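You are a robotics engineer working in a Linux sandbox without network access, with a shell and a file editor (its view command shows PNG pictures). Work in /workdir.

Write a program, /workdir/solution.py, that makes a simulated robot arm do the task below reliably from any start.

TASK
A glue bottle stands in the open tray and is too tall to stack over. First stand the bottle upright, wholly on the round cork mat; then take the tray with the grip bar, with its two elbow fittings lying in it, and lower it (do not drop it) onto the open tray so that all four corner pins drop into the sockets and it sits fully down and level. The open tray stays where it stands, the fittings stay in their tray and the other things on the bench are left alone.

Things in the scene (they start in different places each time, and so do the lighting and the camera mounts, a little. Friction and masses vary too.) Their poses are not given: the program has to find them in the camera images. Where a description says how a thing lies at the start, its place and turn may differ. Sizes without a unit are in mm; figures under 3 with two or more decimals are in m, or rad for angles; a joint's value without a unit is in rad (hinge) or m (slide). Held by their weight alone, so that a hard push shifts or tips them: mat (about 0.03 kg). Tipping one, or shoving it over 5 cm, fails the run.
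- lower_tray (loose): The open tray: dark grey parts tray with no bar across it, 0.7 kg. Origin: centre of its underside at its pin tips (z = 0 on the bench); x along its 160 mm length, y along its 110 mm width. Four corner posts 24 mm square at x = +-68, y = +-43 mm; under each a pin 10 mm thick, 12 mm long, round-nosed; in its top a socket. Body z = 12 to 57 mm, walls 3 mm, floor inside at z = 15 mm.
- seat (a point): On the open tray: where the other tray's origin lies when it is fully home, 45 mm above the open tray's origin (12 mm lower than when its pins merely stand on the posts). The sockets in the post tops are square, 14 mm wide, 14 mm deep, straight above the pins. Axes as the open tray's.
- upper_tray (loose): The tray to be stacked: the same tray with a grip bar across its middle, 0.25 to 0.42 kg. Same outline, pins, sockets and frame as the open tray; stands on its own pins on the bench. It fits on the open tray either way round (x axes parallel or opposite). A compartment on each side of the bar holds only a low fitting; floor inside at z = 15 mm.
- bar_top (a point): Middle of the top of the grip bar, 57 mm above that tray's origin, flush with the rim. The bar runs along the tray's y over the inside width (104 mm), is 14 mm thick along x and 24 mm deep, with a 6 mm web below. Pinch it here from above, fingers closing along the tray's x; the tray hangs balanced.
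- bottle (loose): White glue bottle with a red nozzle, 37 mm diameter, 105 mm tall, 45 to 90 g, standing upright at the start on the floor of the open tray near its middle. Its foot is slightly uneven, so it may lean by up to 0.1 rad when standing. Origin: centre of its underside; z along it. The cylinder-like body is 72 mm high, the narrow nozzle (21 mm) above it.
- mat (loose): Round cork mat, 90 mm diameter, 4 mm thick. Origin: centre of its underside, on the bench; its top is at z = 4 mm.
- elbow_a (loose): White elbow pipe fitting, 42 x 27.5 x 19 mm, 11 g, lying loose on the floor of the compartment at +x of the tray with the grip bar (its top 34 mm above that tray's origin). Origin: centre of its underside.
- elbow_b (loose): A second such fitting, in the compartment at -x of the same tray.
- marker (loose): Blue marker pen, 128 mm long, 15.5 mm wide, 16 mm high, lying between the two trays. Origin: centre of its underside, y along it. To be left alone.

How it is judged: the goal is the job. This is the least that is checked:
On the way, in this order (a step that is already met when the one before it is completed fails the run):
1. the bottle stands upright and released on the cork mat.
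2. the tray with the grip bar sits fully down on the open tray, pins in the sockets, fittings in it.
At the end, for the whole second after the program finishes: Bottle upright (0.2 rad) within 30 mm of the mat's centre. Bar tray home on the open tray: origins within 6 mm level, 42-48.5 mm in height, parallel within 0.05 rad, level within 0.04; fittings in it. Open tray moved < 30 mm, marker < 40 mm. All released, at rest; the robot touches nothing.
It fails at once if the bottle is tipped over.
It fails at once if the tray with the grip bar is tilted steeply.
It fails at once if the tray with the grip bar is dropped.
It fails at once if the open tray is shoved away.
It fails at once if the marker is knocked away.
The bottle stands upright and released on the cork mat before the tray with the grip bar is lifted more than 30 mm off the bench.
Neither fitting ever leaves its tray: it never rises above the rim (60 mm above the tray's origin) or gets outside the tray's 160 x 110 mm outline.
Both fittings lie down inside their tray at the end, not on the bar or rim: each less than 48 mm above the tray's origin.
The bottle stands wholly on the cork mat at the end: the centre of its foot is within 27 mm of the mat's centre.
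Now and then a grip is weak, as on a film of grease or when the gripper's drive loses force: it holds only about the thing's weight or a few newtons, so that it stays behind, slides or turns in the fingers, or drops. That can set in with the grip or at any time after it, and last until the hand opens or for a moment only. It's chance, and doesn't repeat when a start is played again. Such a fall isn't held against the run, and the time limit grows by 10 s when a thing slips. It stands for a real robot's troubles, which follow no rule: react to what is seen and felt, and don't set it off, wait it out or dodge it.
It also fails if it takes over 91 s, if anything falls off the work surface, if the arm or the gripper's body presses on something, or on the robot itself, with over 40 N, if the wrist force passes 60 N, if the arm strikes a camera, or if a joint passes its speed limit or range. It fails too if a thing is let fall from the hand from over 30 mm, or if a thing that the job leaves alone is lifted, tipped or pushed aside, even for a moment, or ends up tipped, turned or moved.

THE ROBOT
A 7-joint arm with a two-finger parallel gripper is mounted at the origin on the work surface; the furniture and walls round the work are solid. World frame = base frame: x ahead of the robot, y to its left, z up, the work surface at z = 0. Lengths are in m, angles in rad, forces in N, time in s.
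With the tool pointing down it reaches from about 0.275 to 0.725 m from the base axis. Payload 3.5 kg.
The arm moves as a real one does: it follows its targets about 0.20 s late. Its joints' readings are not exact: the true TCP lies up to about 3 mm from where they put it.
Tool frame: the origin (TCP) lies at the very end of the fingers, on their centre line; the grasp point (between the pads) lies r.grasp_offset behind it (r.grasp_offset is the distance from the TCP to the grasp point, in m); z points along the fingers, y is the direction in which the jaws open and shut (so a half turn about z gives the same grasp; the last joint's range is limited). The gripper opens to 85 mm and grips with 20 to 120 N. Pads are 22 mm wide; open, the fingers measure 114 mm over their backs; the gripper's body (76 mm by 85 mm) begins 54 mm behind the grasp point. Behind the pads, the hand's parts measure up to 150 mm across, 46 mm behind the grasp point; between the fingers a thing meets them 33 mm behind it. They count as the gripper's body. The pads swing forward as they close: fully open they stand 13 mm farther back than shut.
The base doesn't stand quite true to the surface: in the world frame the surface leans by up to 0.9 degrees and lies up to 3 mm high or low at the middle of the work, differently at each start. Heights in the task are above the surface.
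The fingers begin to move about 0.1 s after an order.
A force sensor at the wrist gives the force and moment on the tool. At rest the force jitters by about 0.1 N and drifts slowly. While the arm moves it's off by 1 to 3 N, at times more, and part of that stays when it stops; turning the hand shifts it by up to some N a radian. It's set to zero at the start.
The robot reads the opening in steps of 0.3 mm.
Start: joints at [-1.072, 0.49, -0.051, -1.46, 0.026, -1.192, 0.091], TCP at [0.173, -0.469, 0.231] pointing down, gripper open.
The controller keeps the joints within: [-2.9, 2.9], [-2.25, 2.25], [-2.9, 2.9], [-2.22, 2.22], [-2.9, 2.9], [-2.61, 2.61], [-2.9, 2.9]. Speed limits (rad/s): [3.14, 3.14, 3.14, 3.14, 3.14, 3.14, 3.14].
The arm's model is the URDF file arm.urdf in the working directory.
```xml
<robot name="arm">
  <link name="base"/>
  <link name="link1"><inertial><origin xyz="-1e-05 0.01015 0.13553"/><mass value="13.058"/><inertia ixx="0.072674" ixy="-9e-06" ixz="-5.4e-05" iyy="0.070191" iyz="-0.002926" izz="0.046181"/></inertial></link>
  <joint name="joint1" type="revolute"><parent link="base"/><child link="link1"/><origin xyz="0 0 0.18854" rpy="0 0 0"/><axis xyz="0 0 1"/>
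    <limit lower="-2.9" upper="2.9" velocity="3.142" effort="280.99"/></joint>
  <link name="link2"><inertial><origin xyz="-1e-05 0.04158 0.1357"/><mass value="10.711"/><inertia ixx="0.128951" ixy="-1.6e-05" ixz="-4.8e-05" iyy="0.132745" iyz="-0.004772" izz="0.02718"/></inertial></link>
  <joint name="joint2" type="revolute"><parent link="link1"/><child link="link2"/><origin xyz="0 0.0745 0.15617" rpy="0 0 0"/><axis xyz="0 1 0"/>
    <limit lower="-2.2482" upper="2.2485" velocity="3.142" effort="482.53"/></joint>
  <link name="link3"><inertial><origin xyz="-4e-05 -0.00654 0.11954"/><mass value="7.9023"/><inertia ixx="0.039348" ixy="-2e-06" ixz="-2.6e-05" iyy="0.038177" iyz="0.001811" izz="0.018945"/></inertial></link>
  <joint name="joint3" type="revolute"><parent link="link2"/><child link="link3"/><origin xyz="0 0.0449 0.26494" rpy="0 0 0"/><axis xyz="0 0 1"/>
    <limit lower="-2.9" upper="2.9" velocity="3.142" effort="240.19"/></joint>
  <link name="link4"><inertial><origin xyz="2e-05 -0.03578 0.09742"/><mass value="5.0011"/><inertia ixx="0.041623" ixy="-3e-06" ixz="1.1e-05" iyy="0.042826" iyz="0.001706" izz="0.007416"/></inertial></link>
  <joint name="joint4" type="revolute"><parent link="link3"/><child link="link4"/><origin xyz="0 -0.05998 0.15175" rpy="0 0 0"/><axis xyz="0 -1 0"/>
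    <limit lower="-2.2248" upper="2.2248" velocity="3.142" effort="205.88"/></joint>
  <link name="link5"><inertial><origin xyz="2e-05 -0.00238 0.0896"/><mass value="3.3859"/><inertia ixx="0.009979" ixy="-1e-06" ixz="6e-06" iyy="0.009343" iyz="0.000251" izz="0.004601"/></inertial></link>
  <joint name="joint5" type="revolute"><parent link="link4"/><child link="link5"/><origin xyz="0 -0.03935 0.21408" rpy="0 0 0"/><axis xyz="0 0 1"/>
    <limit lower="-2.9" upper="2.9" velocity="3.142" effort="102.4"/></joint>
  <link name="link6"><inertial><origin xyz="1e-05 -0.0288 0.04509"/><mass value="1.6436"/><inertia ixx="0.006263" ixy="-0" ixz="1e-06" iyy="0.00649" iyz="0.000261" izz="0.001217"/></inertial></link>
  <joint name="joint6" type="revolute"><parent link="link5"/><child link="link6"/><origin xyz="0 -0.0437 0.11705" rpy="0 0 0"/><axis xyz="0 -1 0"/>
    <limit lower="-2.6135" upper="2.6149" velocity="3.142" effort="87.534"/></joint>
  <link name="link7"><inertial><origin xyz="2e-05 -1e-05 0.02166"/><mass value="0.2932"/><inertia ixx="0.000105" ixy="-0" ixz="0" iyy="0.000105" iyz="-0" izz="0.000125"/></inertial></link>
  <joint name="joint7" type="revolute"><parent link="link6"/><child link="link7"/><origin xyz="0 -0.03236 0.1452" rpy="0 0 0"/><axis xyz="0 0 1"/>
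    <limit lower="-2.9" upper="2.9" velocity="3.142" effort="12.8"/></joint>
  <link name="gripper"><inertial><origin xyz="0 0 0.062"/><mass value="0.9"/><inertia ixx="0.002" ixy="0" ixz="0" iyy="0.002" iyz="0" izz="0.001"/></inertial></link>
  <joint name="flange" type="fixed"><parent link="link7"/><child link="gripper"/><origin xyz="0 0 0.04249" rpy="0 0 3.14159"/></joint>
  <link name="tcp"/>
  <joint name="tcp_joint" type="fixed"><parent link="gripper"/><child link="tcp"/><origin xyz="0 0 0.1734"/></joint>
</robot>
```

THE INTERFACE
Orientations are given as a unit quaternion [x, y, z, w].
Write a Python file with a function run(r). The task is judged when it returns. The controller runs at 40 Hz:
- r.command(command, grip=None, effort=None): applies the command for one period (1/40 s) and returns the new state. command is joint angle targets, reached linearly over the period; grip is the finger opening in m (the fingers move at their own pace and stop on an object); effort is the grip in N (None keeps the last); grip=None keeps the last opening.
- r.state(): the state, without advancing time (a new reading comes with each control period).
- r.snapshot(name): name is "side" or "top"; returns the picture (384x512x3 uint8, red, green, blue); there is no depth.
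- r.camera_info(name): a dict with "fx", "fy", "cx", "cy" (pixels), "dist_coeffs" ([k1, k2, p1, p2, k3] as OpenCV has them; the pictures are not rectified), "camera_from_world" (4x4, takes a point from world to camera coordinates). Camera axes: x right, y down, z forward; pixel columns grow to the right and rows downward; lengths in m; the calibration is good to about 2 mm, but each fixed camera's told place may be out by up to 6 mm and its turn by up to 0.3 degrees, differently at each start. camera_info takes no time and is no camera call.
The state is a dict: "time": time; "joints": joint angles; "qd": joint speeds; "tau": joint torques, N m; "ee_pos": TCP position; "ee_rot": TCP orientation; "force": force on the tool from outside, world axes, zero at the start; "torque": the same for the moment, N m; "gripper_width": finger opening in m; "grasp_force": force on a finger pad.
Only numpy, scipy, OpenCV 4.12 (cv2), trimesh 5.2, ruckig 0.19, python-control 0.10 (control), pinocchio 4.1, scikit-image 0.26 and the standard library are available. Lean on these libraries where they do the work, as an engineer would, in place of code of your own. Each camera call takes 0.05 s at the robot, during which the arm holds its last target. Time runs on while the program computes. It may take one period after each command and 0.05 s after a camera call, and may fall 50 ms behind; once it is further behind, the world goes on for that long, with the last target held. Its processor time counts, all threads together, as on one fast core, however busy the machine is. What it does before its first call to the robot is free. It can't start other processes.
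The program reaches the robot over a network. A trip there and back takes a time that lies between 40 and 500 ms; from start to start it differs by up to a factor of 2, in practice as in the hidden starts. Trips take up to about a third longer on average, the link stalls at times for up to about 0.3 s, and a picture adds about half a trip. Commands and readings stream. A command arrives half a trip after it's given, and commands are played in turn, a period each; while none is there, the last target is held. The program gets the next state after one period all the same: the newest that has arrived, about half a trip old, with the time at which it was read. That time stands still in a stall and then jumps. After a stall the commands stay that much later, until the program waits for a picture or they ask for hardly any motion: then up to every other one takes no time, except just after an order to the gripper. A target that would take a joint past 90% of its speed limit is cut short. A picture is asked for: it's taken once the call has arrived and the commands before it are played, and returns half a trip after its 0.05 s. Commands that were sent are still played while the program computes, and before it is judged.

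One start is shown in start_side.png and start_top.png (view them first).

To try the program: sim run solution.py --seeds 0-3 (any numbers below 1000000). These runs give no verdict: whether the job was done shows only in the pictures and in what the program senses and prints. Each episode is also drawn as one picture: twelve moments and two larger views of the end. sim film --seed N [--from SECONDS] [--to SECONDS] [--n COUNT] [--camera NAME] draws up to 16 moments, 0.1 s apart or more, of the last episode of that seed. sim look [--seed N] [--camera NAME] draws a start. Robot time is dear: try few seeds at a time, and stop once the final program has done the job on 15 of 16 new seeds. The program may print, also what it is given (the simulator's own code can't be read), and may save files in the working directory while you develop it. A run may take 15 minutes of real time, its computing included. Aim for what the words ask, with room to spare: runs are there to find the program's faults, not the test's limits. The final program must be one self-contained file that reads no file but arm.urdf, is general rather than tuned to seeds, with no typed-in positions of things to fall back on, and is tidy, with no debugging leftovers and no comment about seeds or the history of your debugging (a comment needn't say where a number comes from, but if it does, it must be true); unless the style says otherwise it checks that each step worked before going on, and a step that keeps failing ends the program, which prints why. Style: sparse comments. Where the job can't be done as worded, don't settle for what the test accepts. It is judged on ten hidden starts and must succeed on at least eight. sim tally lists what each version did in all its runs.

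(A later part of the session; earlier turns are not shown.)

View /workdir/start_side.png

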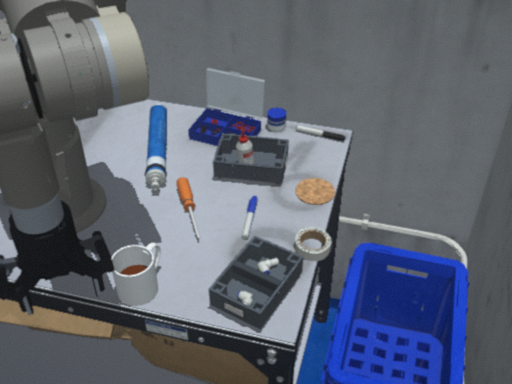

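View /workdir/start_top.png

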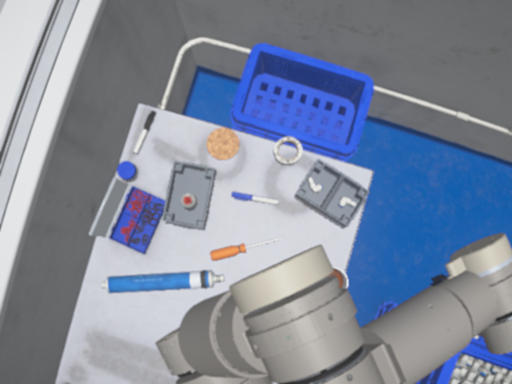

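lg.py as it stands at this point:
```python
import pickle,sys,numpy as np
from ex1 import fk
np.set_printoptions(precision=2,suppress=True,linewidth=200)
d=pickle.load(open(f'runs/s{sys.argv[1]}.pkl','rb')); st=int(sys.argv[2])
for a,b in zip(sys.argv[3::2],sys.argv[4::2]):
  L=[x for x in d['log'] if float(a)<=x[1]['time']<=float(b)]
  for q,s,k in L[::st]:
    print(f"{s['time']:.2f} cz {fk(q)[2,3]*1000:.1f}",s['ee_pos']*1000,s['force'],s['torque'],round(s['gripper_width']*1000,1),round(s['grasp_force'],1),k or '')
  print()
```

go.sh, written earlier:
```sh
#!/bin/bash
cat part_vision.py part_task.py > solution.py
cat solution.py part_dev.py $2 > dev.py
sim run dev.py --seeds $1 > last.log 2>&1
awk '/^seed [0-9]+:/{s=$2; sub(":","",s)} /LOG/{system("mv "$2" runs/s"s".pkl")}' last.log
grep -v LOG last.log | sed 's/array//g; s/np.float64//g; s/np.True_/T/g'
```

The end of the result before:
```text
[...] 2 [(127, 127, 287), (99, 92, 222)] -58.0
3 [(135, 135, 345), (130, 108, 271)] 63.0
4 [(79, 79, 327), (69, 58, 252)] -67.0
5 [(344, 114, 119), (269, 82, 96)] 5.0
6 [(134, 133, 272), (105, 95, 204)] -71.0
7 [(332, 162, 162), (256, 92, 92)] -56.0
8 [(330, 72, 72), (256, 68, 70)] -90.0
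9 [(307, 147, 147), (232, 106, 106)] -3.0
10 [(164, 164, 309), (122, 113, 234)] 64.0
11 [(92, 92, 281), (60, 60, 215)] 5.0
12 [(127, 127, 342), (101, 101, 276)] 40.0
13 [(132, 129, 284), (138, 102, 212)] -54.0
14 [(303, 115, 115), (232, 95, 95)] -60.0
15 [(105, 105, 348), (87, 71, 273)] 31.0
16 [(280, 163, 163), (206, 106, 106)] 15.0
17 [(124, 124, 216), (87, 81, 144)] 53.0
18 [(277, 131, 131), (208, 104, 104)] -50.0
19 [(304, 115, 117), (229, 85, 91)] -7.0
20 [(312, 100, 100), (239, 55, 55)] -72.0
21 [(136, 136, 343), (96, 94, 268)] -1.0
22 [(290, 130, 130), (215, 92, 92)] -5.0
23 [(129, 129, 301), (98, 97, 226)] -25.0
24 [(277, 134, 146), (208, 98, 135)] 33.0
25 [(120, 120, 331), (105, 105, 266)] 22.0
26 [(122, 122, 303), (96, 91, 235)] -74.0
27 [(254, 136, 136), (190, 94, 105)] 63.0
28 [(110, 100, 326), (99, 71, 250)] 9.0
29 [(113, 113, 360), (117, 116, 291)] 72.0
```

```bash
cd /workdir; ./go.sh 8,11,20,24 | cut -c1-230
```

```text
seed 8: ran (64.0 s, 1.2 s of it while the program computed)
  peaks (forces smoothed over 0.04 s; joint_speed as a share of its limit): {'wrist_N': 17.55, 'joint_speed': 0.69}
  printed:
    [4.3-4.3] calibrate (T, [([ 0.64,  3.79, -0.89,  0.06,  0.05,  0.16]), ([-0.5 ,  0.48,  2.46, -0.01, -0.03, -0.18])], ([0.2 , 0.31]), ([ 378.67, -227.95,   -4.28]), ([490.99,  88.5 ,  -2.2 ]))
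    [4.3-4.3] find_bottle (([ 376.14, -230.46,   94.13]), ([572.  ,  44.  ,   1.83]))
    [8.2-9.0] grip (36.3, 3.287929252255708, ([1.16, 1.03, 0.28]))
    the grip on the bottle gave way while lifting
    [9.2-10.2] lower_until_touch (True, 'dz', (-4.9), ([-1.53,  1.91, 11.42]))
    [10.6-11.4] grip (66.1, 0.0, ([ 1.15,  1.07, -0.14]))
    [11.4-14.2] look 
    [14.2-14.2] find_bottle (([ 382.43, -234.05,   94.27]), ([572.  ,  44.  ,   1.83]))
    [18.3-19.2] grip (36.3, 4.048925013557891, ([-0.43,  0.66, -0.37]))
    the grip on the bottle gave way while lifting
    [19.4-20.5] lower_until_touch (False, 'dz', (-5.7), ([-0.55, -0.24,  0.63]))
    [20.9-21.6] grip (66.1, 0.0, ([-0.44,  0.42, -0.09]))
    [21.6-23.8] look 
    [23.8-23.8] find_bottle (([ 388.44, -238.65,   94.02]), ([572.  ,  44.  ,   1.83]))
    [27.9-28.5] grip (35.6, 34.24813420744613, ([-1.93,  1.81,  5.65]))
    [34.3-37.3] lower_until_touch (True, 'dz', (-3.2), ([-0.71, -0.35,  4.2 ]))
    [37.7-38.4] grip (66.1, 0.0, ([ 0.52, -0.  ,  0.21]))
    [38.4-41.6] look 
    [41.6-41.6] find_bottle (([571.01,  43.28,  80.51]), ([572.  ,  44.  ,   1.83]))
    [47.1-47.9] grip (12.7, 48.85878324508667, ([0.33, 0.25, 5.51]))
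    [47.9-47.9] carry_height 122
    [53.4-53.4] sight_held_tray [-1.28 -3.49  0.    0.   -0.    0.52]
    [54.9-58.2] lower_until_touch (True, 'dz', (3.4), ([0.37, 0.49, 9.58]))
    [58.6-59.3] grip (40.1, 0.0, ([1.67, 0.69, 0.01]))
    [59.3-62.0] look 
    [62.0-62.0] fit_upper (0.77, ([-0.3 , -0.34,  0.69, -0.65,  0.44, -0.01]))
    done: the bottle stands on the mat and the bar tray is home
seed 11: ran (41.67 s, 1.25 s of it while the program computed)
  peaks (forces smoothed over 0.04 s; joint_speed as a share of its limit): {'wrist_N': 19.24, 'joint_speed': 0.73}
  printed:
    [4.1-4.1] calibrate (T, [([-1.  , -0.77, -2.58, -0.08,  0.07,  0.  ]), ([ 2.87,  0.97,  0.24, -0.  , -0.17,  0.05])], ([0.06, 0.04]), ([494.99,  30.3 ,  -4.04]), ([ 395.21, -225.44,   -4.32]))
    [4.1-4.1] find_bottle (([498.26,  37.68,  89.92]), ([544.  , 180.  ,   0.12]))
    [7.9-8.6] grip (35.3, 34.40055443847086, ([0.57, 0.77, 3.7 ]))
    [13.1-16.0] lower_until_touch (True, 'dz', (-0.2), ([-0.82,  0.14,  4.44]))
    [16.4-17.1] grip (66.1, 0.0, ([0.09, 0.42, 0.04]))
    [17.1-20.6] look 
    [20.6-20.6] find_bottle (([543.97, 179.75,  77.74]), ([544.  , 180.  ,   0.12]))
    [25.2-25.9] grip (12.7, 48.81682634353638, ([0.42, 0.08, 2.39]))
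    [25.9-25.9] carry_height 71
    [29.6-29.6] sight_held_tray [-1.1   1.66  0.   -0.    0.    0.84]
    [31.3-35.6] lower_until_touch (True, 'dz', (-1.3), ([-2.42,  0.92, 10.12]))
    [36.0-36.7] grip (40.1, 0.0, ([-0.22, -0.17,  0.08]))
    [36.7-39.5] look 
    [39.5-39.5] fit_upper (0.78, ([ 0.6 , -1.58, -0.28, -0.26, -0.26, -0.26]))
    done: the bottle stands on the mat and the bar tray is home
seed 20: ran (43.13 s, 1.59 s of it while the program computed)
  peaks (forces smoothed over 0.04 s; joint_speed as a share of its limit): {'wrist_N': 20.82, 'joint_speed': 0.75}
  printed:
    [4.2-4.2] calibrate (T, [([-1.24, -2.47,  2.06,  0.14,  0.11, -0.01]), ([-0.18,  1.74, -2.82,  0.11, -0.02,  0.07])], ([ 0.14, -0.85]), ([ 394.97, -166.61,    1.91]), ([438.81, 108.36,  -2.04]))
    [4.2-4.2] find_bottle (([ 388.12, -170.89,   94.81]), ([522. ,  32. ,   3.3]))
    [8.1-8.8] grip (35.0, 34.6266640315298, ([-1.61, -0.48,  4.92]))
    [13.8-16.1] lower_until_touch (True, 'dz', (2.1), ([-1.61,  0.11,  6.91]))
    [16.6-17.3] grip (66.1, 0.0, ([ 0.05, -1.38,  0.17]))
    [17.3-20.6] look 
    [20.6-20.6] find_bottle (([520.02,  32.38,  83.68]), ([522. ,  32. ,   3.3]))
    [26.0-26.6] grip (12.7, 48.878291845321655, ([-0.31, -0.12,  3.34]))
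    [26.6-26.6] carry_height 123
    [31.8-31.8] sight_held_tray [ 0.09 -2.74 -0.    0.   -0.    0.73]
    [33.2-37.7] lower_until_touch (True, 'dz', (-1.7), ([-1.17,  0.52,  8.94]))
    [38.1-38.8] grip (40.1, 0.0, ([ 0.55, -0.11,  0.08]))
    [38.8-40.9] look 
    [40.9-40.9] fit_upper (0.51, ([ 0.13, -0.29, -0.07,  0.03,  0.65,  0.07]))
    done: the bottle stands on the mat and the bar tray is home
seed 24: ran (44.45 s, 1.49 s of it while the program computed)
  peaks (forces smoothed over 0.04 s; joint_speed as a share of its limit): {'wrist_N': 24.49, 'joint_speed': 0.57}
  printed:
    [4.3-4.3] calibrate (T, [([1.82, 4.37, 1.24, 0.02, 0.16, 0.02]), ([ 0.68, -4.62,  2.35, -0.28, -0.18, -0.12])], ([0.4 , 1.06]), ([ 446.28, -266.65,   -5.42]), ([446.65,   7.07,  -0.35]))
    [4.3-4.3] find_bottle (([ 453.29, -274.82,   93.34]), ([518.  ,  74.  ,   5.39]))
    [8.5-9.2] grip (35.3, 34.798126244859304, ([0.15, 0.08, 4.42]))
    [15.2-18.1] lower_until_touch (True, 'dz', (-1.3), ([-1.37,  0.83,  5.88]))
    [18.5-19.2] grip (66.1, 0.0, ([ 0.47, -0.27,  0.2 ]))
    [19.2-22.5] look 
    [22.5-22.5] find_bottle (([523.26,  72.26,  83.92]), ([518.  ,  74.  ,   5.39]))
    [27.9-28.7] grip (12.7, 48.82213532924652, ([ 0.41, -0.24,  2.32]))
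    [28.7-28.7] carry_height 70
    [32.8-32.8] sight_held_tray [ 0.38  0.98 -0.   -0.   -0.    0.18]
    [34.5-38.1] lower_until_touch (True, 'dz', (1.3), ([-1.04,  1.31,  7.2 ]))
    [38.5-39.2] grip (40.1, 0.0, ([ 0.42, -0.18,  0.19]))
    [39.2-42.1] look 
    [42.1-42.1] fit_upper (0.68, ([-0.4 , -0.07,  0.56, -1.04, -0.22,  0.22]))
    done: the bottle stands on the mat and the bar tray is home
seed 8 drawn, picture: /workdir/pics/film_38_8.png
seed 11 drawn, picture: /workdir/pics/film_38_11.png
seed 20 drawn, picture: /workdir/pics/film_38_20.png
seed 24 drawn, picture: /workdir/pics/film_38_24.png
4 run
```

```bash
cd /workdir; python3 lg.py 8 2 8.2 10.4 18.4 20 28 29; sim film --seed 8 --from 8.6 --to 12.4 --n 12
```

```text
8.21 cz 54.7 [ 376.27 -230.31   54.68] [0.9  0.42 0.42] [ 0.    0.01 -0.01] 66.1 0.0 
8.27 cz 54.7 [ 376.18 -230.42   54.7 ] [1.11 0.71 0.23] [-0.01  0.02 -0.01] 66.1 0.0 
8.32 cz 54.7 [ 376.19 -230.4    54.7 ] [1.17 0.91 0.35] [ 0.01  0.01 -0.01] 66.1 0.0 
8.33 cz 54.7 [ 376.19 -230.39   54.7 ] [1.28 0.81 0.51] [-0.    0.02 -0.01] 66.1 0.0 
8.41 cz 54.7 [ 376.17 -230.42   54.7 ] [ 1.2   0.64 -0.15] [-0.    0.01  0.01] 62.3 0.0 
8.46 cz 54.7 [ 376.18 -230.41   54.69] [1.25 0.85 0.11] [-0.01  0.02 -0.01] 55.3 0.0 
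8.49 cz 54.7 [ 376.18 -230.4    54.69] [1.25 0.88 0.12] [ 0.    0.01 -0.  ] 50.6 0.0 
8.56 cz 54.7 [ 376.03 -230.37   54.68] [0.41 1.3  0.95] [ 0.11  0.15 -0.01] 40.4 0.4 
8.61 cz 54.7 [ 375.96 -230.4    54.81] [-0.54  2.01  5.79] [0.36 0.53 0.01] 35.6 34.1 
8.66 cz 54.7 [ 375.96 -230.38   54.8 ] [-0.89  2.36  6.62] [0.35 0.47 0.  ] 35.6 34.3 
8.71 cz 54.7 [ 375.95 -230.38   54.78] [-0.58  2.18  6.03] [ 0.33  0.45 -0.01] 35.6 34.2 
8.76 cz 54.7 [ 375.9  -230.36   54.79] [-1.88  2.55  4.14] [0.3  0.57 0.01] 35.0 37.2 
8.81 cz 54.7 [ 376.09 -230.42   54.69] [0.62 1.14 3.06] [0.09 0.26 0.01] 35.0 38.0 
8.86 cz 54.7 [ 376.06 -230.44   54.69] [0.82 1.09 0.42] [ 0.03  0.08 -0.  ] 35.9 9.0 
8.92 cz 54.7 [ 376.07 -230.48   54.67] [1.16 1.07 0.33] [ 0.03  0.05 -0.  ] 36.3 3.7 
8.94 cz 54.7 [ 376.05 -230.49   54.68] [0.97 1.03 0.16] [0.03 0.07 0.01] 36.3 3.4 
9.02 cz 54.7 [ 376.06 -230.49   54.67] [1.15 0.87 0.45] [ 0.02  0.08 -0.  ] 36.3 3.3 
9.07 cz 54.7 [ 376.06 -230.5    54.68] [1.07 1.01 0.19] [ 0.01  0.07 -0.01] 36.3 3.3 
9.11 cz 54.7 [ 376.06 -230.5    54.68] [1.15 0.97 0.28] [ 0.02  0.07 -0.  ] 36.3 3.3 
9.14 cz 54.7 [ 376.07 -230.5    54.68] [1.11 0.91 0.32] [ 0.03  0.06 -0.01] 36.3 3.3 
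9.21 cz 54.7 [ 376.11 -230.53   54.68] [0.92 1.01 0.07] [ 0.04  0.07 -0.  ] 36.3 3.3 
9.26 cz 54.5 [ 376.14 -230.55   54.67] [0.95 1.13 0.24] [ 0.05  0.08 -0.01] 36.3 3.3 
9.32 cz 54.1 [ 376.14 -230.54   54.68] [1.02 0.96 0.26] [ 0.04  0.08 -0.  ] 36.3 3.3 
9.37 cz 53.7 [ 376.14 -230.54   54.67] [0.99 0.85 0.17] [ 0.03  0.08 -0.  ] 36.3 3.3 
9.42 cz 53.3 [ 376.13 -230.54   54.67] [0.94 0.95 0.14] [0.04 0.1  0.01] 36.3 3.3 
9.47 cz 52.9 [ 376.14 -230.55   54.66] [0.87 1.09 0.34] [ 0.04  0.09 -0.02] 36.3 3.3 
9.52 cz 52.5 [ 376.23 -230.61   54.51] [0.75 1.2  0.53] [ 0.02  0.08 -0.01] 36.3 3.3 
9.55 cz 52.1 [ 376.25 -230.63   54.34] [0.63 1.3  0.44] [0.03 0.07 0.  ] 36.3 3.3 
9.62 cz 51.7 [ 376.22 -230.63   53.96] [1.11 0.92 0.63] [ 0.03  0.06 -0.  ] 36.3 3.2 
9.65 cz 51.3 [ 376.11 -230.58   53.7 ] [0.74 0.94 0.49] [ 0.03  0.06 -0.01] 36.3 3.2 
9.72 cz 50.9 [ 376.05 -230.47   53.18] [0.83 0.87 0.84] [0.01 0.06 0.01] 36.3 3.2 
9.77 cz 50.5 [ 376.06 -230.47   52.83] [1.32 1.02 0.63] [0.04 0.07 0.01] 36.3 3.3 
9.81 cz 50.1 [ 376.08 -230.49   52.54] [1.23 0.85 0.8 ] [ 0.01  0.08 -0.01] 36.3 3.4 
9.86 cz 49.7 [ 376.08 -230.5    52.18] [1.07 0.93 0.67] [0.01 0.07 0.  ] 36.3 3.5 
9.90 cz 49.3 [ 376.09 -230.49   51.86] [1.16 0.85 0.64] [0.03 0.07 0.01] 36.3 3.3 
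9.97 cz 48.9 [ 376.09 -230.49   51.35] [1.05 0.97 0.59] [0.03 0.07 0.  ] 36.3 3.3 
10.02 cz 48.7 [ 376.09 -230.5    50.96] [0.88 1.04 0.55] [ 0.05  0.07 -0.01] 36.3 3.3 
10.07 cz 48.7 [ 376.09 -230.49   50.56] [0.73 1.08 0.62] [ 0.05  0.08 -0.  ] 36.3 3.3 
10.12 cz 48.7 [ 376.09 -230.49   50.17] [0.59 1.27 0.5 ] [ 0.03  0.08 -0.01] 36.3 3.3 
10.17 cz 48.7 [ 376.05 -230.57   49.96] [-0.44  2.24  7.36] [ 0.34  0.36 -0.01] 35.3 36.1 
10.22 cz 50.7 [ 376.02 -230.67   49.84] [-0.5   2.88 11.6 ] [0.54 0.42 0.01] 35.3 36.6 
10.27 cz 50.7 [ 376.   -230.76   49.75] [-0.76  3.75 13.92] [0.71 0.49 0.  ] 35.3 36.8 
10.32 cz 50.7 [ 376.01 -230.79   49.7 ] [-1.03  3.93 15.7 ] [0.8  0.57 0.02] 35.3 37.0 
10.37 cz 50.7 [ 376.01 -230.79   49.68] [-0.95  4.   15.74] [0.8  0.6  0.01] 35.3 37.0 

18.42 cz 54.7 [ 382.56 -233.97   54.76] [-0.05  0.61 -0.  ] [0.   0.01 0.02] 66.1 0.0 
18.46 cz 54.7 [ 382.54 -233.98   54.75] [-0.15  0.67 -0.16] [-0.    0.01  0.02] 66.1 0.0 
18.52 cz 54.7 [ 382.52 -234.01   54.74] [-0.2   0.55 -0.23] [-0.    0.01  0.02] 63.6 0.0 
18.57 cz 54.7 [ 382.5  -234.02   54.72] [-0.08  0.68 -0.22] [ 0.02  0.01 -0.  ] 56.6 0.0 
18.61 cz 54.7 [ 382.49 -234.01   54.71] [-0.07  0.68 -0.03] [0.01 0.02 0.03] 50.6 0.0 
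18.66 cz 54.7 [ 382.43 -234.     54.71] [0.32 0.78 1.89] [0.15 0.31 0.  ] 42.9 1.2 
18.71 cz 54.7 [ 382.18 -233.94   54.74] [-3.1   2.82 10.07] [0.48 0.53 0.02] 35.6 35.4 
18.76 cz 54.7 [ 382.19 -234.03   54.85] [-1.56  2.06  4.8 ] [0.33 0.37 0.01] 35.6 34.2 
18.82 cz 54.7 [ 382.15 -234.1    54.81] [-1.37  2.43  5.8 ] [ 0.39  0.32 -0.  ] 35.6 34.2 
18.86 cz 54.7 [ 382.14 -234.12   54.84] [-1.61  2.33  5.18] [0.36 0.35 0.  ] 35.6 34.2 
18.90 cz 54.7 [ 382.21 -234.13   54.76] [0.06 0.51 1.47] [0.03 0.11 0.02] 35.0 40.1 
18.94 cz 54.7 [ 382.22 -234.14   54.71] [-0.81  1.18  1.56] [0.1  0.16 0.02] 35.0 37.3 
19.02 cz 54.7 [ 382.28 -234.09   54.69] [-0.33  0.75 -0.17] [0.03 0.05 0.03] 36.3 5.4 
19.07 cz 54.7 [ 382.25 -234.1    54.7 ] [-0.43  0.74 -0.37] [0.03 0.04 0.  ] 36.3 4.2 
19.11 cz 54.7 [ 382.25 -234.15   54.72] [-0.42  0.78 -0.25] [0.01 0.05 0.02] 36.3 4.2 
19.16 cz 54.7 [ 382.26 -234.11   54.7 ] [-0.4   0.67 -0.25] [0.02 0.04 0.02] 36.3 4.1 
19.20 cz 54.7 [ 382.27 -234.1    54.71] [-0.43  0.66 -0.37] [0.04 0.02 0.02] 36.3 4.0 
19.26 cz 54.7 [ 382.25 -234.14   54.71] [-0.3   0.82 -0.18] [0.   0.04 0.01] 36.3 4.1 
19.31 cz 54.7 [ 382.26 -234.12   54.71] [-0.3   0.85 -0.25] [0.02 0.02 0.02] 36.3 4.1 
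19.37 cz 54.7 [ 382.26 -234.12   54.71] [-0.37  0.92 -0.17] [0.01 0.04 0.01] 36.3 4.0 
19.41 cz 54.7 [ 382.26 -234.13   54.71] [-0.4   0.91 -0.02] [0.01 0.03 0.01] 36.3 4.0 
19.47 cz 54.3 [ 382.32 -234.15   54.7 ] [-0.48  0.93  0.04] [0.05 0.07 0.01] 36.3 4.1 
19.52 cz 53.9 [ 382.33 -234.16   54.71] [-0.44  1.09 -0.01] [0.03 0.07 0.  ] 36.3 4.1 
19.56 cz 53.5 [ 382.32 -234.16   54.71] [-0.53  0.8  -0.15] [0.04 0.07 0.01] 36.3 4.1 
19.61 cz 53.1 [ 382.33 -234.16   54.71] [-0.48  0.89 -0.04] [0.03 0.05 0.02] 36.3 4.1 
19.65 cz 52.7 [ 382.34 -234.17   54.68] [-0.81  0.95  0.52] [0.05 0.08 0.02] 36.3 4.0 
19.72 cz 52.3 [ 382.45 -234.25   54.41] [-0.65  1.02  0.8 ] [0.04 0.1  0.02] 36.3 4.0 
19.74 cz 51.9 [ 382.45 -234.26   54.27] [-0.8   1.05  0.56] [0.03 0.09 0.01] 36.3 4.1 
19.81 cz 51.5 [ 382.5  -234.29   53.87] [-0.58  0.83  0.72] [0.04 0.07 0.01] 36.3 4.1 
19.87 cz 51.1 [ 382.35 -234.14   53.37] [-0.69  0.92  0.52] [0.02 0.08 0.01] 36.3 4.0 
19.92 cz 50.7 [ 382.31 -234.1    52.97] [-0.53  0.9   0.67] [0.04 0.07 0.01] 36.3 4.1 
19.97 cz 50.3 [ 382.3  -234.12   52.6 ] [-0.78  0.73  0.67] [0.02 0.05 0.01] 36.3 4.1 

28.01 cz 54.7 [ 388.5  -238.69   54.81] [-0.31  0.74  0.12] [ 0.01 -0.01  0.03] 66.1 0.0 
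28.06 cz 54.7 [ 388.47 -238.7    54.78] [-0.24  0.57  0.1 ] [0.01 0.01 0.02] 66.1 0.0 
28.10 cz 54.7 [ 388.46 -238.72   54.77] [-0.3   0.36 -0.02] [-0.02  0.    0.02] 63.6 0.0 
28.16 cz 54.7 [ 388.44 -238.72   54.75] [-0.21  0.53  0.02] [-0.    0.01  0.01] 55.3 0.0 
28.21 cz 54.7 [ 388.42 -238.72   54.74] [-0.25  0.6   0.08] [-0.01  0.02 -0.  ] 48.0 0.0 
28.25 cz 54.7 [ 388.28 -238.67   54.73] [-1.77  1.3   0.76] [0.1  0.2  0.01] 41.7 0.3 
28.31 cz 54.7 [ 388.16 -238.71   54.83] [-1.84  1.41  5.19] [0.33 0.47 0.01] 35.6 34.0 
28.36 cz 54.7 [ 388.16 -238.7    54.83] [-2.18  1.82  6.02] [0.33 0.42 0.02] 35.6 34.3 
28.40 cz 54.7 [ 388.17 -238.68   54.8 ] [-1.96  1.91  6.13] [0.3  0.41 0.02] 35.6 34.3 
28.45 cz 54.7 [ 388.16 -238.7    54.84] [-1.98  1.88  5.57] [0.3  0.41 0.02] 35.6 34.2 
28.50 cz 54.7 [ 388.16 -238.69   54.81] [-2.04  1.83  6.06] [0.3  0.42 0.02] 35.6 34.3 
28.54 cz 54.7 [ 388.16 -238.69   54.82] [-2.01  1.86  5.58] [ 0.29  0.4  -0.  ] 35.6 34.2 
28.60 cz 54.9 [ 388.16 -238.69   54.82] [-2.05  1.7   6.01] [0.3  0.41 0.  ] 35.6 34.2 
28.66 cz 55.5 [ 388.16 -238.69   54.83] [-2.05  1.8   5.77] [0.3  0.4  0.01] 35.6 34.2 
28.69 cz 56.9 [ 388.16 -238.69   54.82] [-2.01  1.85  5.82] [ 0.31  0.41 -0.  ] 35.6 34.2 
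28.73 cz 58.9 [ 388.16 -238.69   54.82] [-2.03  1.81  5.83] [0.29 0.41 0.01] 35.6 34.2 
28.81 cz 61.7 [ 388.16 -238.69   54.82] [-2.05  1.85  5.83] [0.3  0.41 0.01] 35.6 34.2 
28.83 cz 65.3 [ 388.16 -238.69   54.82] [-1.98  1.89  5.99] [0.31 0.41 0.01] 35.6 34.2 
28.90 cz 69.5 [ 388.12 -238.64   54.86] [-0.71  0.92  4.23] [0.13 0.14 0.02] 35.6 34.0 
28.94 cz 74.2 [ 387.88 -238.4    55.1 ] [ 1.06 -0.02 -0.55] [-0.07 -0.08  0.01] 35.6 34.4 
28.99 cz 79.3 [ 386.77 -237.76   56.02] [-0.79  1.07 -0.78] [0.02 0.07 0.02] 35.6 34.4 

picture: /workdir/pics/part_0_8.png
```

View /workdir/pics/part_0_8.png

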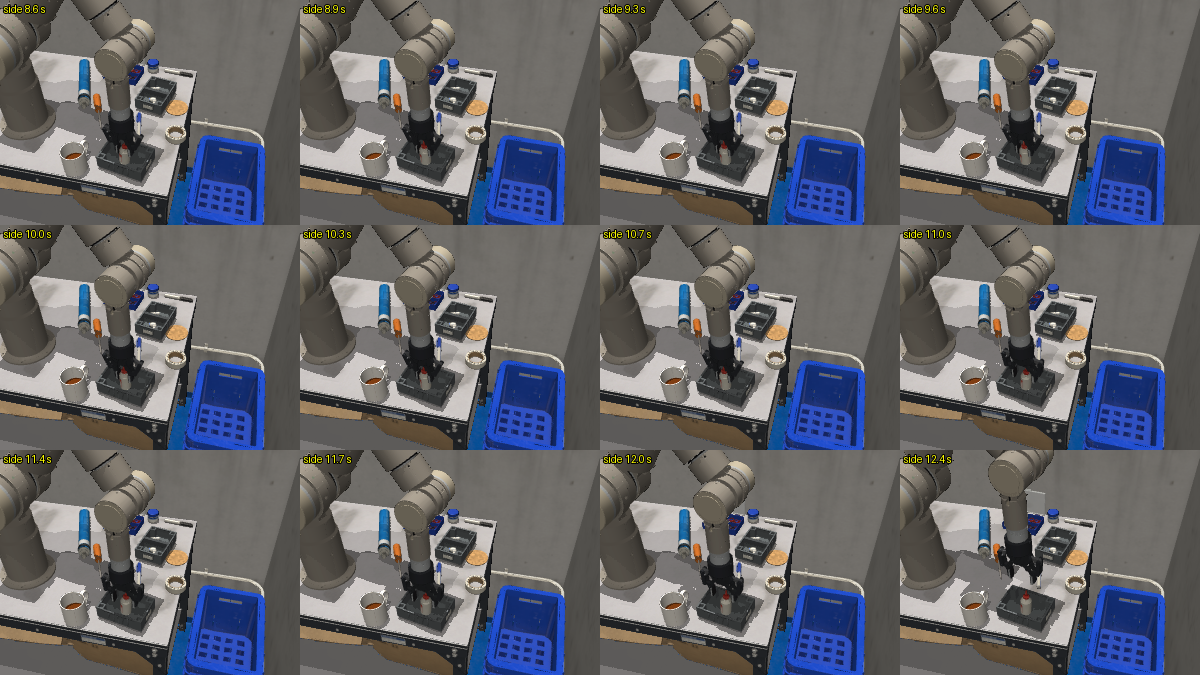

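```bash
cd /workdir; python3 lg.py 8 5 54.9 59 ; python3 lg.py 11 6 31.5 36.2;  python3 lg.py 20 6 33.5 38.2
```

```text
54.90 cz 97.6 [ 379.8  -224.93   97.86] [ 1.01  0.72 -3.88] [ 0.01 -0.   -0.  ] 12.4 48.8 
55.02 cz 97.0 [ 379.77 -224.92   97.79] [ 0.95  0.78 -4.08] [-0.01  0.01 -0.01] 12.4 48.8 
55.14 cz 96.3 [ 379.65 -225.1    97.66] [ 1.23  0.43 -3.93] [-0.    0.02 -0.  ] 12.4 48.8 
55.27 cz 95.7 [ 379.61 -225.06   97.13] [ 1.11  0.78 -3.74] [0.   0.03 0.  ] 12.4 48.8 
55.40 cz 95.1 [ 379.62 -225.03   96.56] [ 1.05  0.82 -3.84] [-0.01  0.02 -0.  ] 12.4 48.8 
55.52 cz 94.5 [ 379.61 -225.03   96.02] [ 1.1   0.87 -4.1 ] [ 0.01  0.01 -0.01] 12.4 48.8 
55.63 cz 93.8 [ 379.61 -225.03   95.46] [ 1.15  0.58 -3.78] [0.02 0.03 0.01] 12.4 48.8 
55.77 cz 93.2 [ 379.61 -225.03   94.76] [ 1.35  0.83 -3.99] [ 0.    0.02 -0.01] 12.4 48.8 
55.89 cz 92.6 [ 379.62 -225.02   94.18] [ 1.    1.12 -3.86] [-0.01  0.03 -0.01] 12.4 48.8 
56.02 cz 92.0 [ 379.63 -225.02   93.51] [ 1.25  1.12 -3.72] [ 0.    0.02 -0.01] 12.4 48.8 
56.14 cz 91.3 [ 379.63 -225.02   92.93] [ 1.28  0.69 -3.68] [0.01 0.02 0.01] 12.4 48.8 
56.27 cz 90.7 [ 379.63 -225.02   92.31] [ 1.22  0.55 -3.83] [-0.01  0.03  0.  ] 12.4 48.8 
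56.38 cz 90.1 [ 379.64 -225.01   91.77] [ 1.2   0.73 -3.64] [-0.01  0.02 -0.  ] 12.4 48.8 
56.38 cz 89.8 [ 379.64 -225.01   91.77] [ 1.2   0.73 -3.64] [-0.01  0.02 -0.  ] 12.4 48.8 
56.65 cz 89.4 [ 379.59 -224.98   90.55] [ 1.37  0.88 -3.86] [0.01 0.01 0.01] 12.4 48.8 
56.77 cz 88.8 [ 379.67 -225.02   90.32] [ 1.4   0.72 -3.87] [-0.02  0.02 -0.  ] 12.4 48.8 
56.90 cz 88.1 [ 379.64 -225.     89.94] [ 1.32  0.55 -3.83] [ 0.01  0.02 -0.01] 12.4 48.8 
57.02 cz 87.6 [ 379.66 -225.01   89.51] [ 1.33  0.7  -3.97] [0.   0.01 0.01] 12.4 48.8 
57.13 cz 87.0 [ 379.65 -224.99   88.96] [ 1.49  0.56 -3.89] [0.01 0.02 0.01] 12.4 48.8 
57.27 cz 86.5 [ 379.64 -224.98   88.26] [ 1.59  0.6  -4.23] [-0.01  0.02  0.  ] 12.4 48.8 
57.39 cz 85.8 [ 379.64 -224.98   87.76] [ 1.51  0.6  -3.99] [-0.    0.02 -0.  ] 12.4 48.8 
57.52 cz 85.3 [ 379.65 -224.98   87.17] [ 1.55  0.35 -4.1 ] [-0.01  0.01  0.01] 12.4 48.8 
57.65 cz 84.7 [ 379.66 -224.98   86.58] [ 1.34  0.56 -3.98] [-0.    0.01 -0.  ] 12.4 48.8 
57.77 cz 84.2 [ 379.65 -224.97   85.99] [ 1.19  0.7  -3.7 ] [-0.02  0.01  0.01] 12.4 48.8 
57.90 cz 83.5 [ 379.67 -224.98   85.43] [ 1.42  0.32 -3.6 ] [0.02 0.02 0.  ] 12.4 48.8 
58.01 cz 83.1 [ 379.77 -225.04   85.  ] [ 1.42  0.55 -2.03] [0.08 0.1  0.01] 12.4 49.0 
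58.15 cz 82.5 [ 379.9  -225.11   84.39] [1.79 0.55 0.16] [ 0.12  0.15 -0.01] 12.4 49.3 
58.27 cz 85.0 [ 379.99 -225.21   84.08] [1.13 1.63 8.11] [0.41 0.36 0.  ] 12.4 50.2 
58.38 cz 85.0 [ 380.05 -225.28   83.93] [ 0.1   3.22 15.01] [0.7  0.56 0.01] 12.4 51.1 
58.52 cz 85.0 [ 380.08 -225.31   83.87] [-0.45  3.48 17.3 ] [0.78 0.66 0.  ] 12.4 51.3 
58.65 cz 85.0 [ 380.   -225.25   83.91] [ 1.68  2.01 14.19] [ 0.43  0.18 -0.01] 12.4 51.0 
58.77 cz 85.0 [ 379.94 -225.18   84.01] [2.62 0.98 9.95] [ 0.23  0.02 -0.02] 12.4 50.4 
58.88 cz 85.0 [ 379.55 -224.91   83.75] [0.9  0.94 0.48] [ 0.02  0.04 -0.01] 16.2 0.0 

31.52 cz 96.7 [496.03  28.63  97.98] [-0.11 -0.17 -3.43] [-0.04  0.01 -0.  ] 12.7 48.7 
31.66 cz 96.0 [496.01  28.63  97.56] [-0.02  0.01 -3.57] [-0.02 -0.   -0.01] 12.7 48.7 
31.82 cz 95.2 [495.98  28.62  96.85] [-0.01 -0.17 -3.49] [-0.02  0.    0.01] 12.7 48.7 
31.96 cz 94.5 [495.96  28.52  96.18] [ 0.19 -0.17 -3.43] [-0.01  0.01 -0.  ] 12.7 48.7 
32.10 cz 93.7 [495.96  28.44  95.51] [ 0.01 -0.08 -3.32] [-0.01  0.01 -0.  ] 12.7 48.7 
32.27 cz 93.0 [495.96  28.42  94.68] [-0.01 -0.41 -3.58] [-0.01 -0.02  0.01] 12.7 48.7 
32.39 cz 92.2 [495.96  28.39  94.06] [-0.18 -0.67 -3.28] [-0.01 -0.    0.01] 12.7 48.7 
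32.56 cz 91.5 [495.96  28.4   93.23] [-0.21 -0.29 -3.72] [-0.01  0.01 -0.  ] 12.7 48.7 
32.71 cz 90.7 [495.97  28.41  92.48] [-0.13 -0.13 -3.41] [-0.02 -0.02  0.01] 12.7 48.7 
32.87 cz 90.0 [495.97  28.42  91.69] [-0.02 -0.02 -3.61] [-0.01 -0.   -0.  ] 12.7 48.7 
33.01 cz 89.2 [495.97  28.43  90.98] [ 0.08  0.04 -3.47] [ 0.   -0.02 -0.01] 12.7 48.7 
33.17 cz 88.5 [495.97  28.44  90.19] [-0.04 -0.05 -3.31] [0.   0.   0.01] 12.7 48.7 
33.32 cz 87.7 [495.97  28.43  89.44] [ 0.01 -0.08 -3.61] [-0.    0.   -0.01] 12.7 48.7 
33.47 cz 87.0 [495.97  28.44  88.69] [-0.14 -0.15 -3.68] [-0.01 -0.   -0.01] 12.7 48.7 
33.61 cz 86.2 [495.97  28.44  87.98] [ 0.01 -0.22 -3.65] [ 0.01  0.02 -0.01] 12.7 48.7 
33.77 cz 85.5 [495.98  28.47  87.19] [-0.4   0.13 -3.53] [0.04 0.   0.  ] 12.7 48.7 
33.92 cz 84.7 [495.97  28.49  86.44] [-0.09 -0.03 -3.25] [0.07 0.01 0.  ] 12.7 48.7 
34.07 cz 84.0 [495.97  28.49  85.68] [-0.2  -0.15 -3.4 ] [0.06 0.02 0.02] 12.7 48.7 
34.19 cz 83.2 [495.97  28.5   85.06] [-0.21 -0.06 -3.4 ] [ 0.05 -0.01 -0.  ] 12.7 48.7 
34.36 cz 82.5 [495.97  28.5   84.22] [-0.2   0.1  -3.12] [0.07 0.01 0.01] 12.7 48.7 
34.52 cz 81.7 [495.97  28.5   83.39] [-0.52  0.21 -3.14] [0.07 0.01 0.03] 12.7 48.7 
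34.67 cz 81.0 [495.97  28.49  82.68] [-0.48  0.31 -3.49] [0.09 0.   0.02] 12.7 48.7 
34.73 cz 80.4 [495.98  28.41  82.4 ] [-0.33  0.59 -3.48] [0.15 0.02 0.03] 12.7 48.7 
34.98 cz 80.3 [495.96  28.41  81.19] [-0.13  0.64 -3.29] [0.14 0.01 0.04] 12.7 48.7 
35.11 cz 79.5 [495.95  28.56  80.88] [-0.    0.4  -3.41] [ 0.05 -0.    0.  ] 12.7 48.7 
35.26 cz 78.8 [496.    28.55  80.56] [-0.09  0.53 -3.37] [0.04 0.   0.  ] 12.7 48.7 
35.42 cz 78.2 [496.03  28.53  80.09] [-0.24  0.31 -3.63] [0.07 0.   0.02] 12.7 48.7 
35.57 cz 77.8 [496.13  28.51  79.75] [-1.56  0.55  3.73] [0.08 0.35 0.04] 12.7 49.6 
35.72 cz 80.5 [496.24  28.44  79.56] [-3.75  1.39 12.4 ] [0.23 0.81 0.03] 12.7 50.7 
35.86 cz 80.5 [496.29  28.41  79.47] [-4.65  1.43 15.69] [0.29 1.02 0.02] 12.7 51.1 
36.00 cz 80.5 [496.24  28.42  79.5 ] [-2.95  1.5  14.07] [0.27 0.64 0.03] 12.7 50.9 
36.17 cz 80.5 [496.15  28.43  79.52] [-1.79  1.45 13.18] [0.29 0.33 0.02] 12.7 50.8 

33.51 cz 102.5 [ 394.75 -162.7   103.82] [ 0.47  0.02 -4.17] [ 0.02  0.01 -0.02] 12.4 48.8 
33.66 cz 101.8 [ 394.69 -162.68  103.19] [ 0.4  -0.41 -3.83] [ 0.02 -0.01 -0.01] 12.4 48.8 
33.81 cz 101.0 [ 394.67 -162.67  102.46] [ 0.67 -0.65 -3.6 ] [ 0.03  0.   -0.01] 12.4 48.8 
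33.96 cz 100.3 [ 394.68 -162.67  101.74] [ 0.66 -0.69 -3.92] [ 0.03 -0.01 -0.01] 12.4 48.8 
34.11 cz 99.5 [ 394.68 -162.66  101.02] [ 0.81 -0.46 -3.98] [ 0.01 -0.01  0.01] 12.4 48.8 
34.11 cz 99.0 [ 394.68 -162.66  101.02] [ 0.81 -0.46 -3.98] [ 0.01 -0.01  0.01] 12.4 48.8 
34.42 cz 98.6 [ 394.65 -162.64   99.79] [ 0.42 -0.3  -3.97] [ 0.03  0.01 -0.  ] 12.4 48.8 
34.56 cz 97.9 [ 394.75 -162.67   99.59] [ 0.62 -0.36 -3.96] [ 0.02 -0.    0.  ] 12.4 48.8 
34.71 cz 97.2 [ 394.69 -162.65   99.08] [ 0.62 -0.32 -3.71] [ 0.01 -0.01 -0.  ] 12.4 48.8 
34.86 cz 96.6 [ 394.7  -162.65   98.44] [ 0.56 -0.42 -3.96] [ 0.03 -0.   -0.02] 12.4 48.8 
35.00 cz 95.9 [ 394.69 -162.64   97.75] [ 0.55 -0.57 -3.98] [-0.   -0.   -0.01] 12.4 48.8 
35.16 cz 95.2 [ 394.7  -162.63   97.03] [ 0.5  -0.62 -3.67] [ 0.03 -0.01 -0.02] 12.4 48.8 
35.30 cz 94.5 [ 394.7  -162.63   96.37] [ 0.59 -0.38 -3.65] [ 0.01 -0.   -0.01] 12.4 48.8 
35.30 cz 94.4 [ 394.7  -162.63   96.37] [ 0.59 -0.38 -3.65] [ 0.01 -0.   -0.01] 12.4 48.8 
35.62 cz 93.7 [ 394.69 -162.61   94.89] [ 0.68  0.   -4.05] [ 0.03  0.   -0.03] 12.4 48.8 
35.76 cz 93.0 [ 394.7  -162.62   94.49] [ 0.88 -0.29 -4.02] [ 0.02  0.   -0.01] 12.4 48.8 
35.91 cz 92.2 [ 394.75 -162.62   93.95] [ 0.75 -0.39 -3.88] [ 0.01 -0.   -0.01] 12.4 48.8 
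36.05 cz 91.5 [ 394.7  -162.61   93.26] [ 0.75 -0.31 -4.04] [ 0.02  0.   -0.02] 12.4 48.8 
36.22 cz 90.7 [ 394.71 -162.6    92.44] [ 0.88 -0.2  -3.91] [ 0.02  0.01 -0.  ] 12.4 48.8 
36.36 cz 90.0 [ 394.72 -162.6    91.73] [ 0.67 -0.1  -3.93] [ 0.03  0.   -0.01] 12.4 48.8 
36.51 cz 89.2 [ 394.72 -162.59   90.99] [ 0.65 -0.31 -3.92] [ 0.03 -0.    0.  ] 12.4 48.8 
36.66 cz 88.5 [ 394.72 -162.59   90.24] [ 0.37 -0.22 -3.91] [ 0.03  0.02 -0.01] 12.4 48.8 
36.80 cz 87.7 [ 394.73 -162.58   89.53] [ 0.63 -0.29 -3.83] [ 0.01 -0.01 -0.01] 12.4 48.8 
36.96 cz 87.0 [ 394.73 -162.58   88.74] [ 0.49  0.14 -3.74] [ 0.02 -0.   -0.02] 12.4 48.8 
37.12 cz 86.2 [ 394.73 -162.57   87.94] [ 0.53  0.1  -3.43] [ 0.03  0.02 -0.01] 12.4 48.8 
37.27 cz 85.5 [ 394.73 -162.57   87.19] [ 0.5  -0.19 -3.88] [ 0.01 -0.   -0.  ] 12.4 48.8 
37.41 cz 84.7 [ 394.74 -162.56   86.48] [ 0.65 -0.15 -3.81] [0.03 0.   0.  ] 12.4 48.8 
37.56 cz 84.0 [ 394.76 -162.59   85.77] [ 0.54 -0.13 -3.19] [0.07 0.02 0.01] 12.4 48.8 
37.71 cz 83.3 [ 394.83 -162.71   85.24] [-0.28  0.2   3.07] [ 0.21  0.24 -0.01] 12.4 49.6 
37.86 cz 86.0 [ 394.91 -162.82   84.99] [-2.56  2.1  14.58] [ 0.53  0.7  -0.02] 12.4 51.0 
38.01 cz 86.0 [ 394.94 -162.86   84.91] [-3.15  2.4  17.52] [ 0.62  0.82 -0.01] 12.4 51.4 
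38.16 cz 86.0 [ 394.84 -162.8    84.99] [-0.43  1.05 12.16] [ 0.29  0.2  -0.  ] 12.4 50.7 {'grip': 0.04, 'effort': 20}
```

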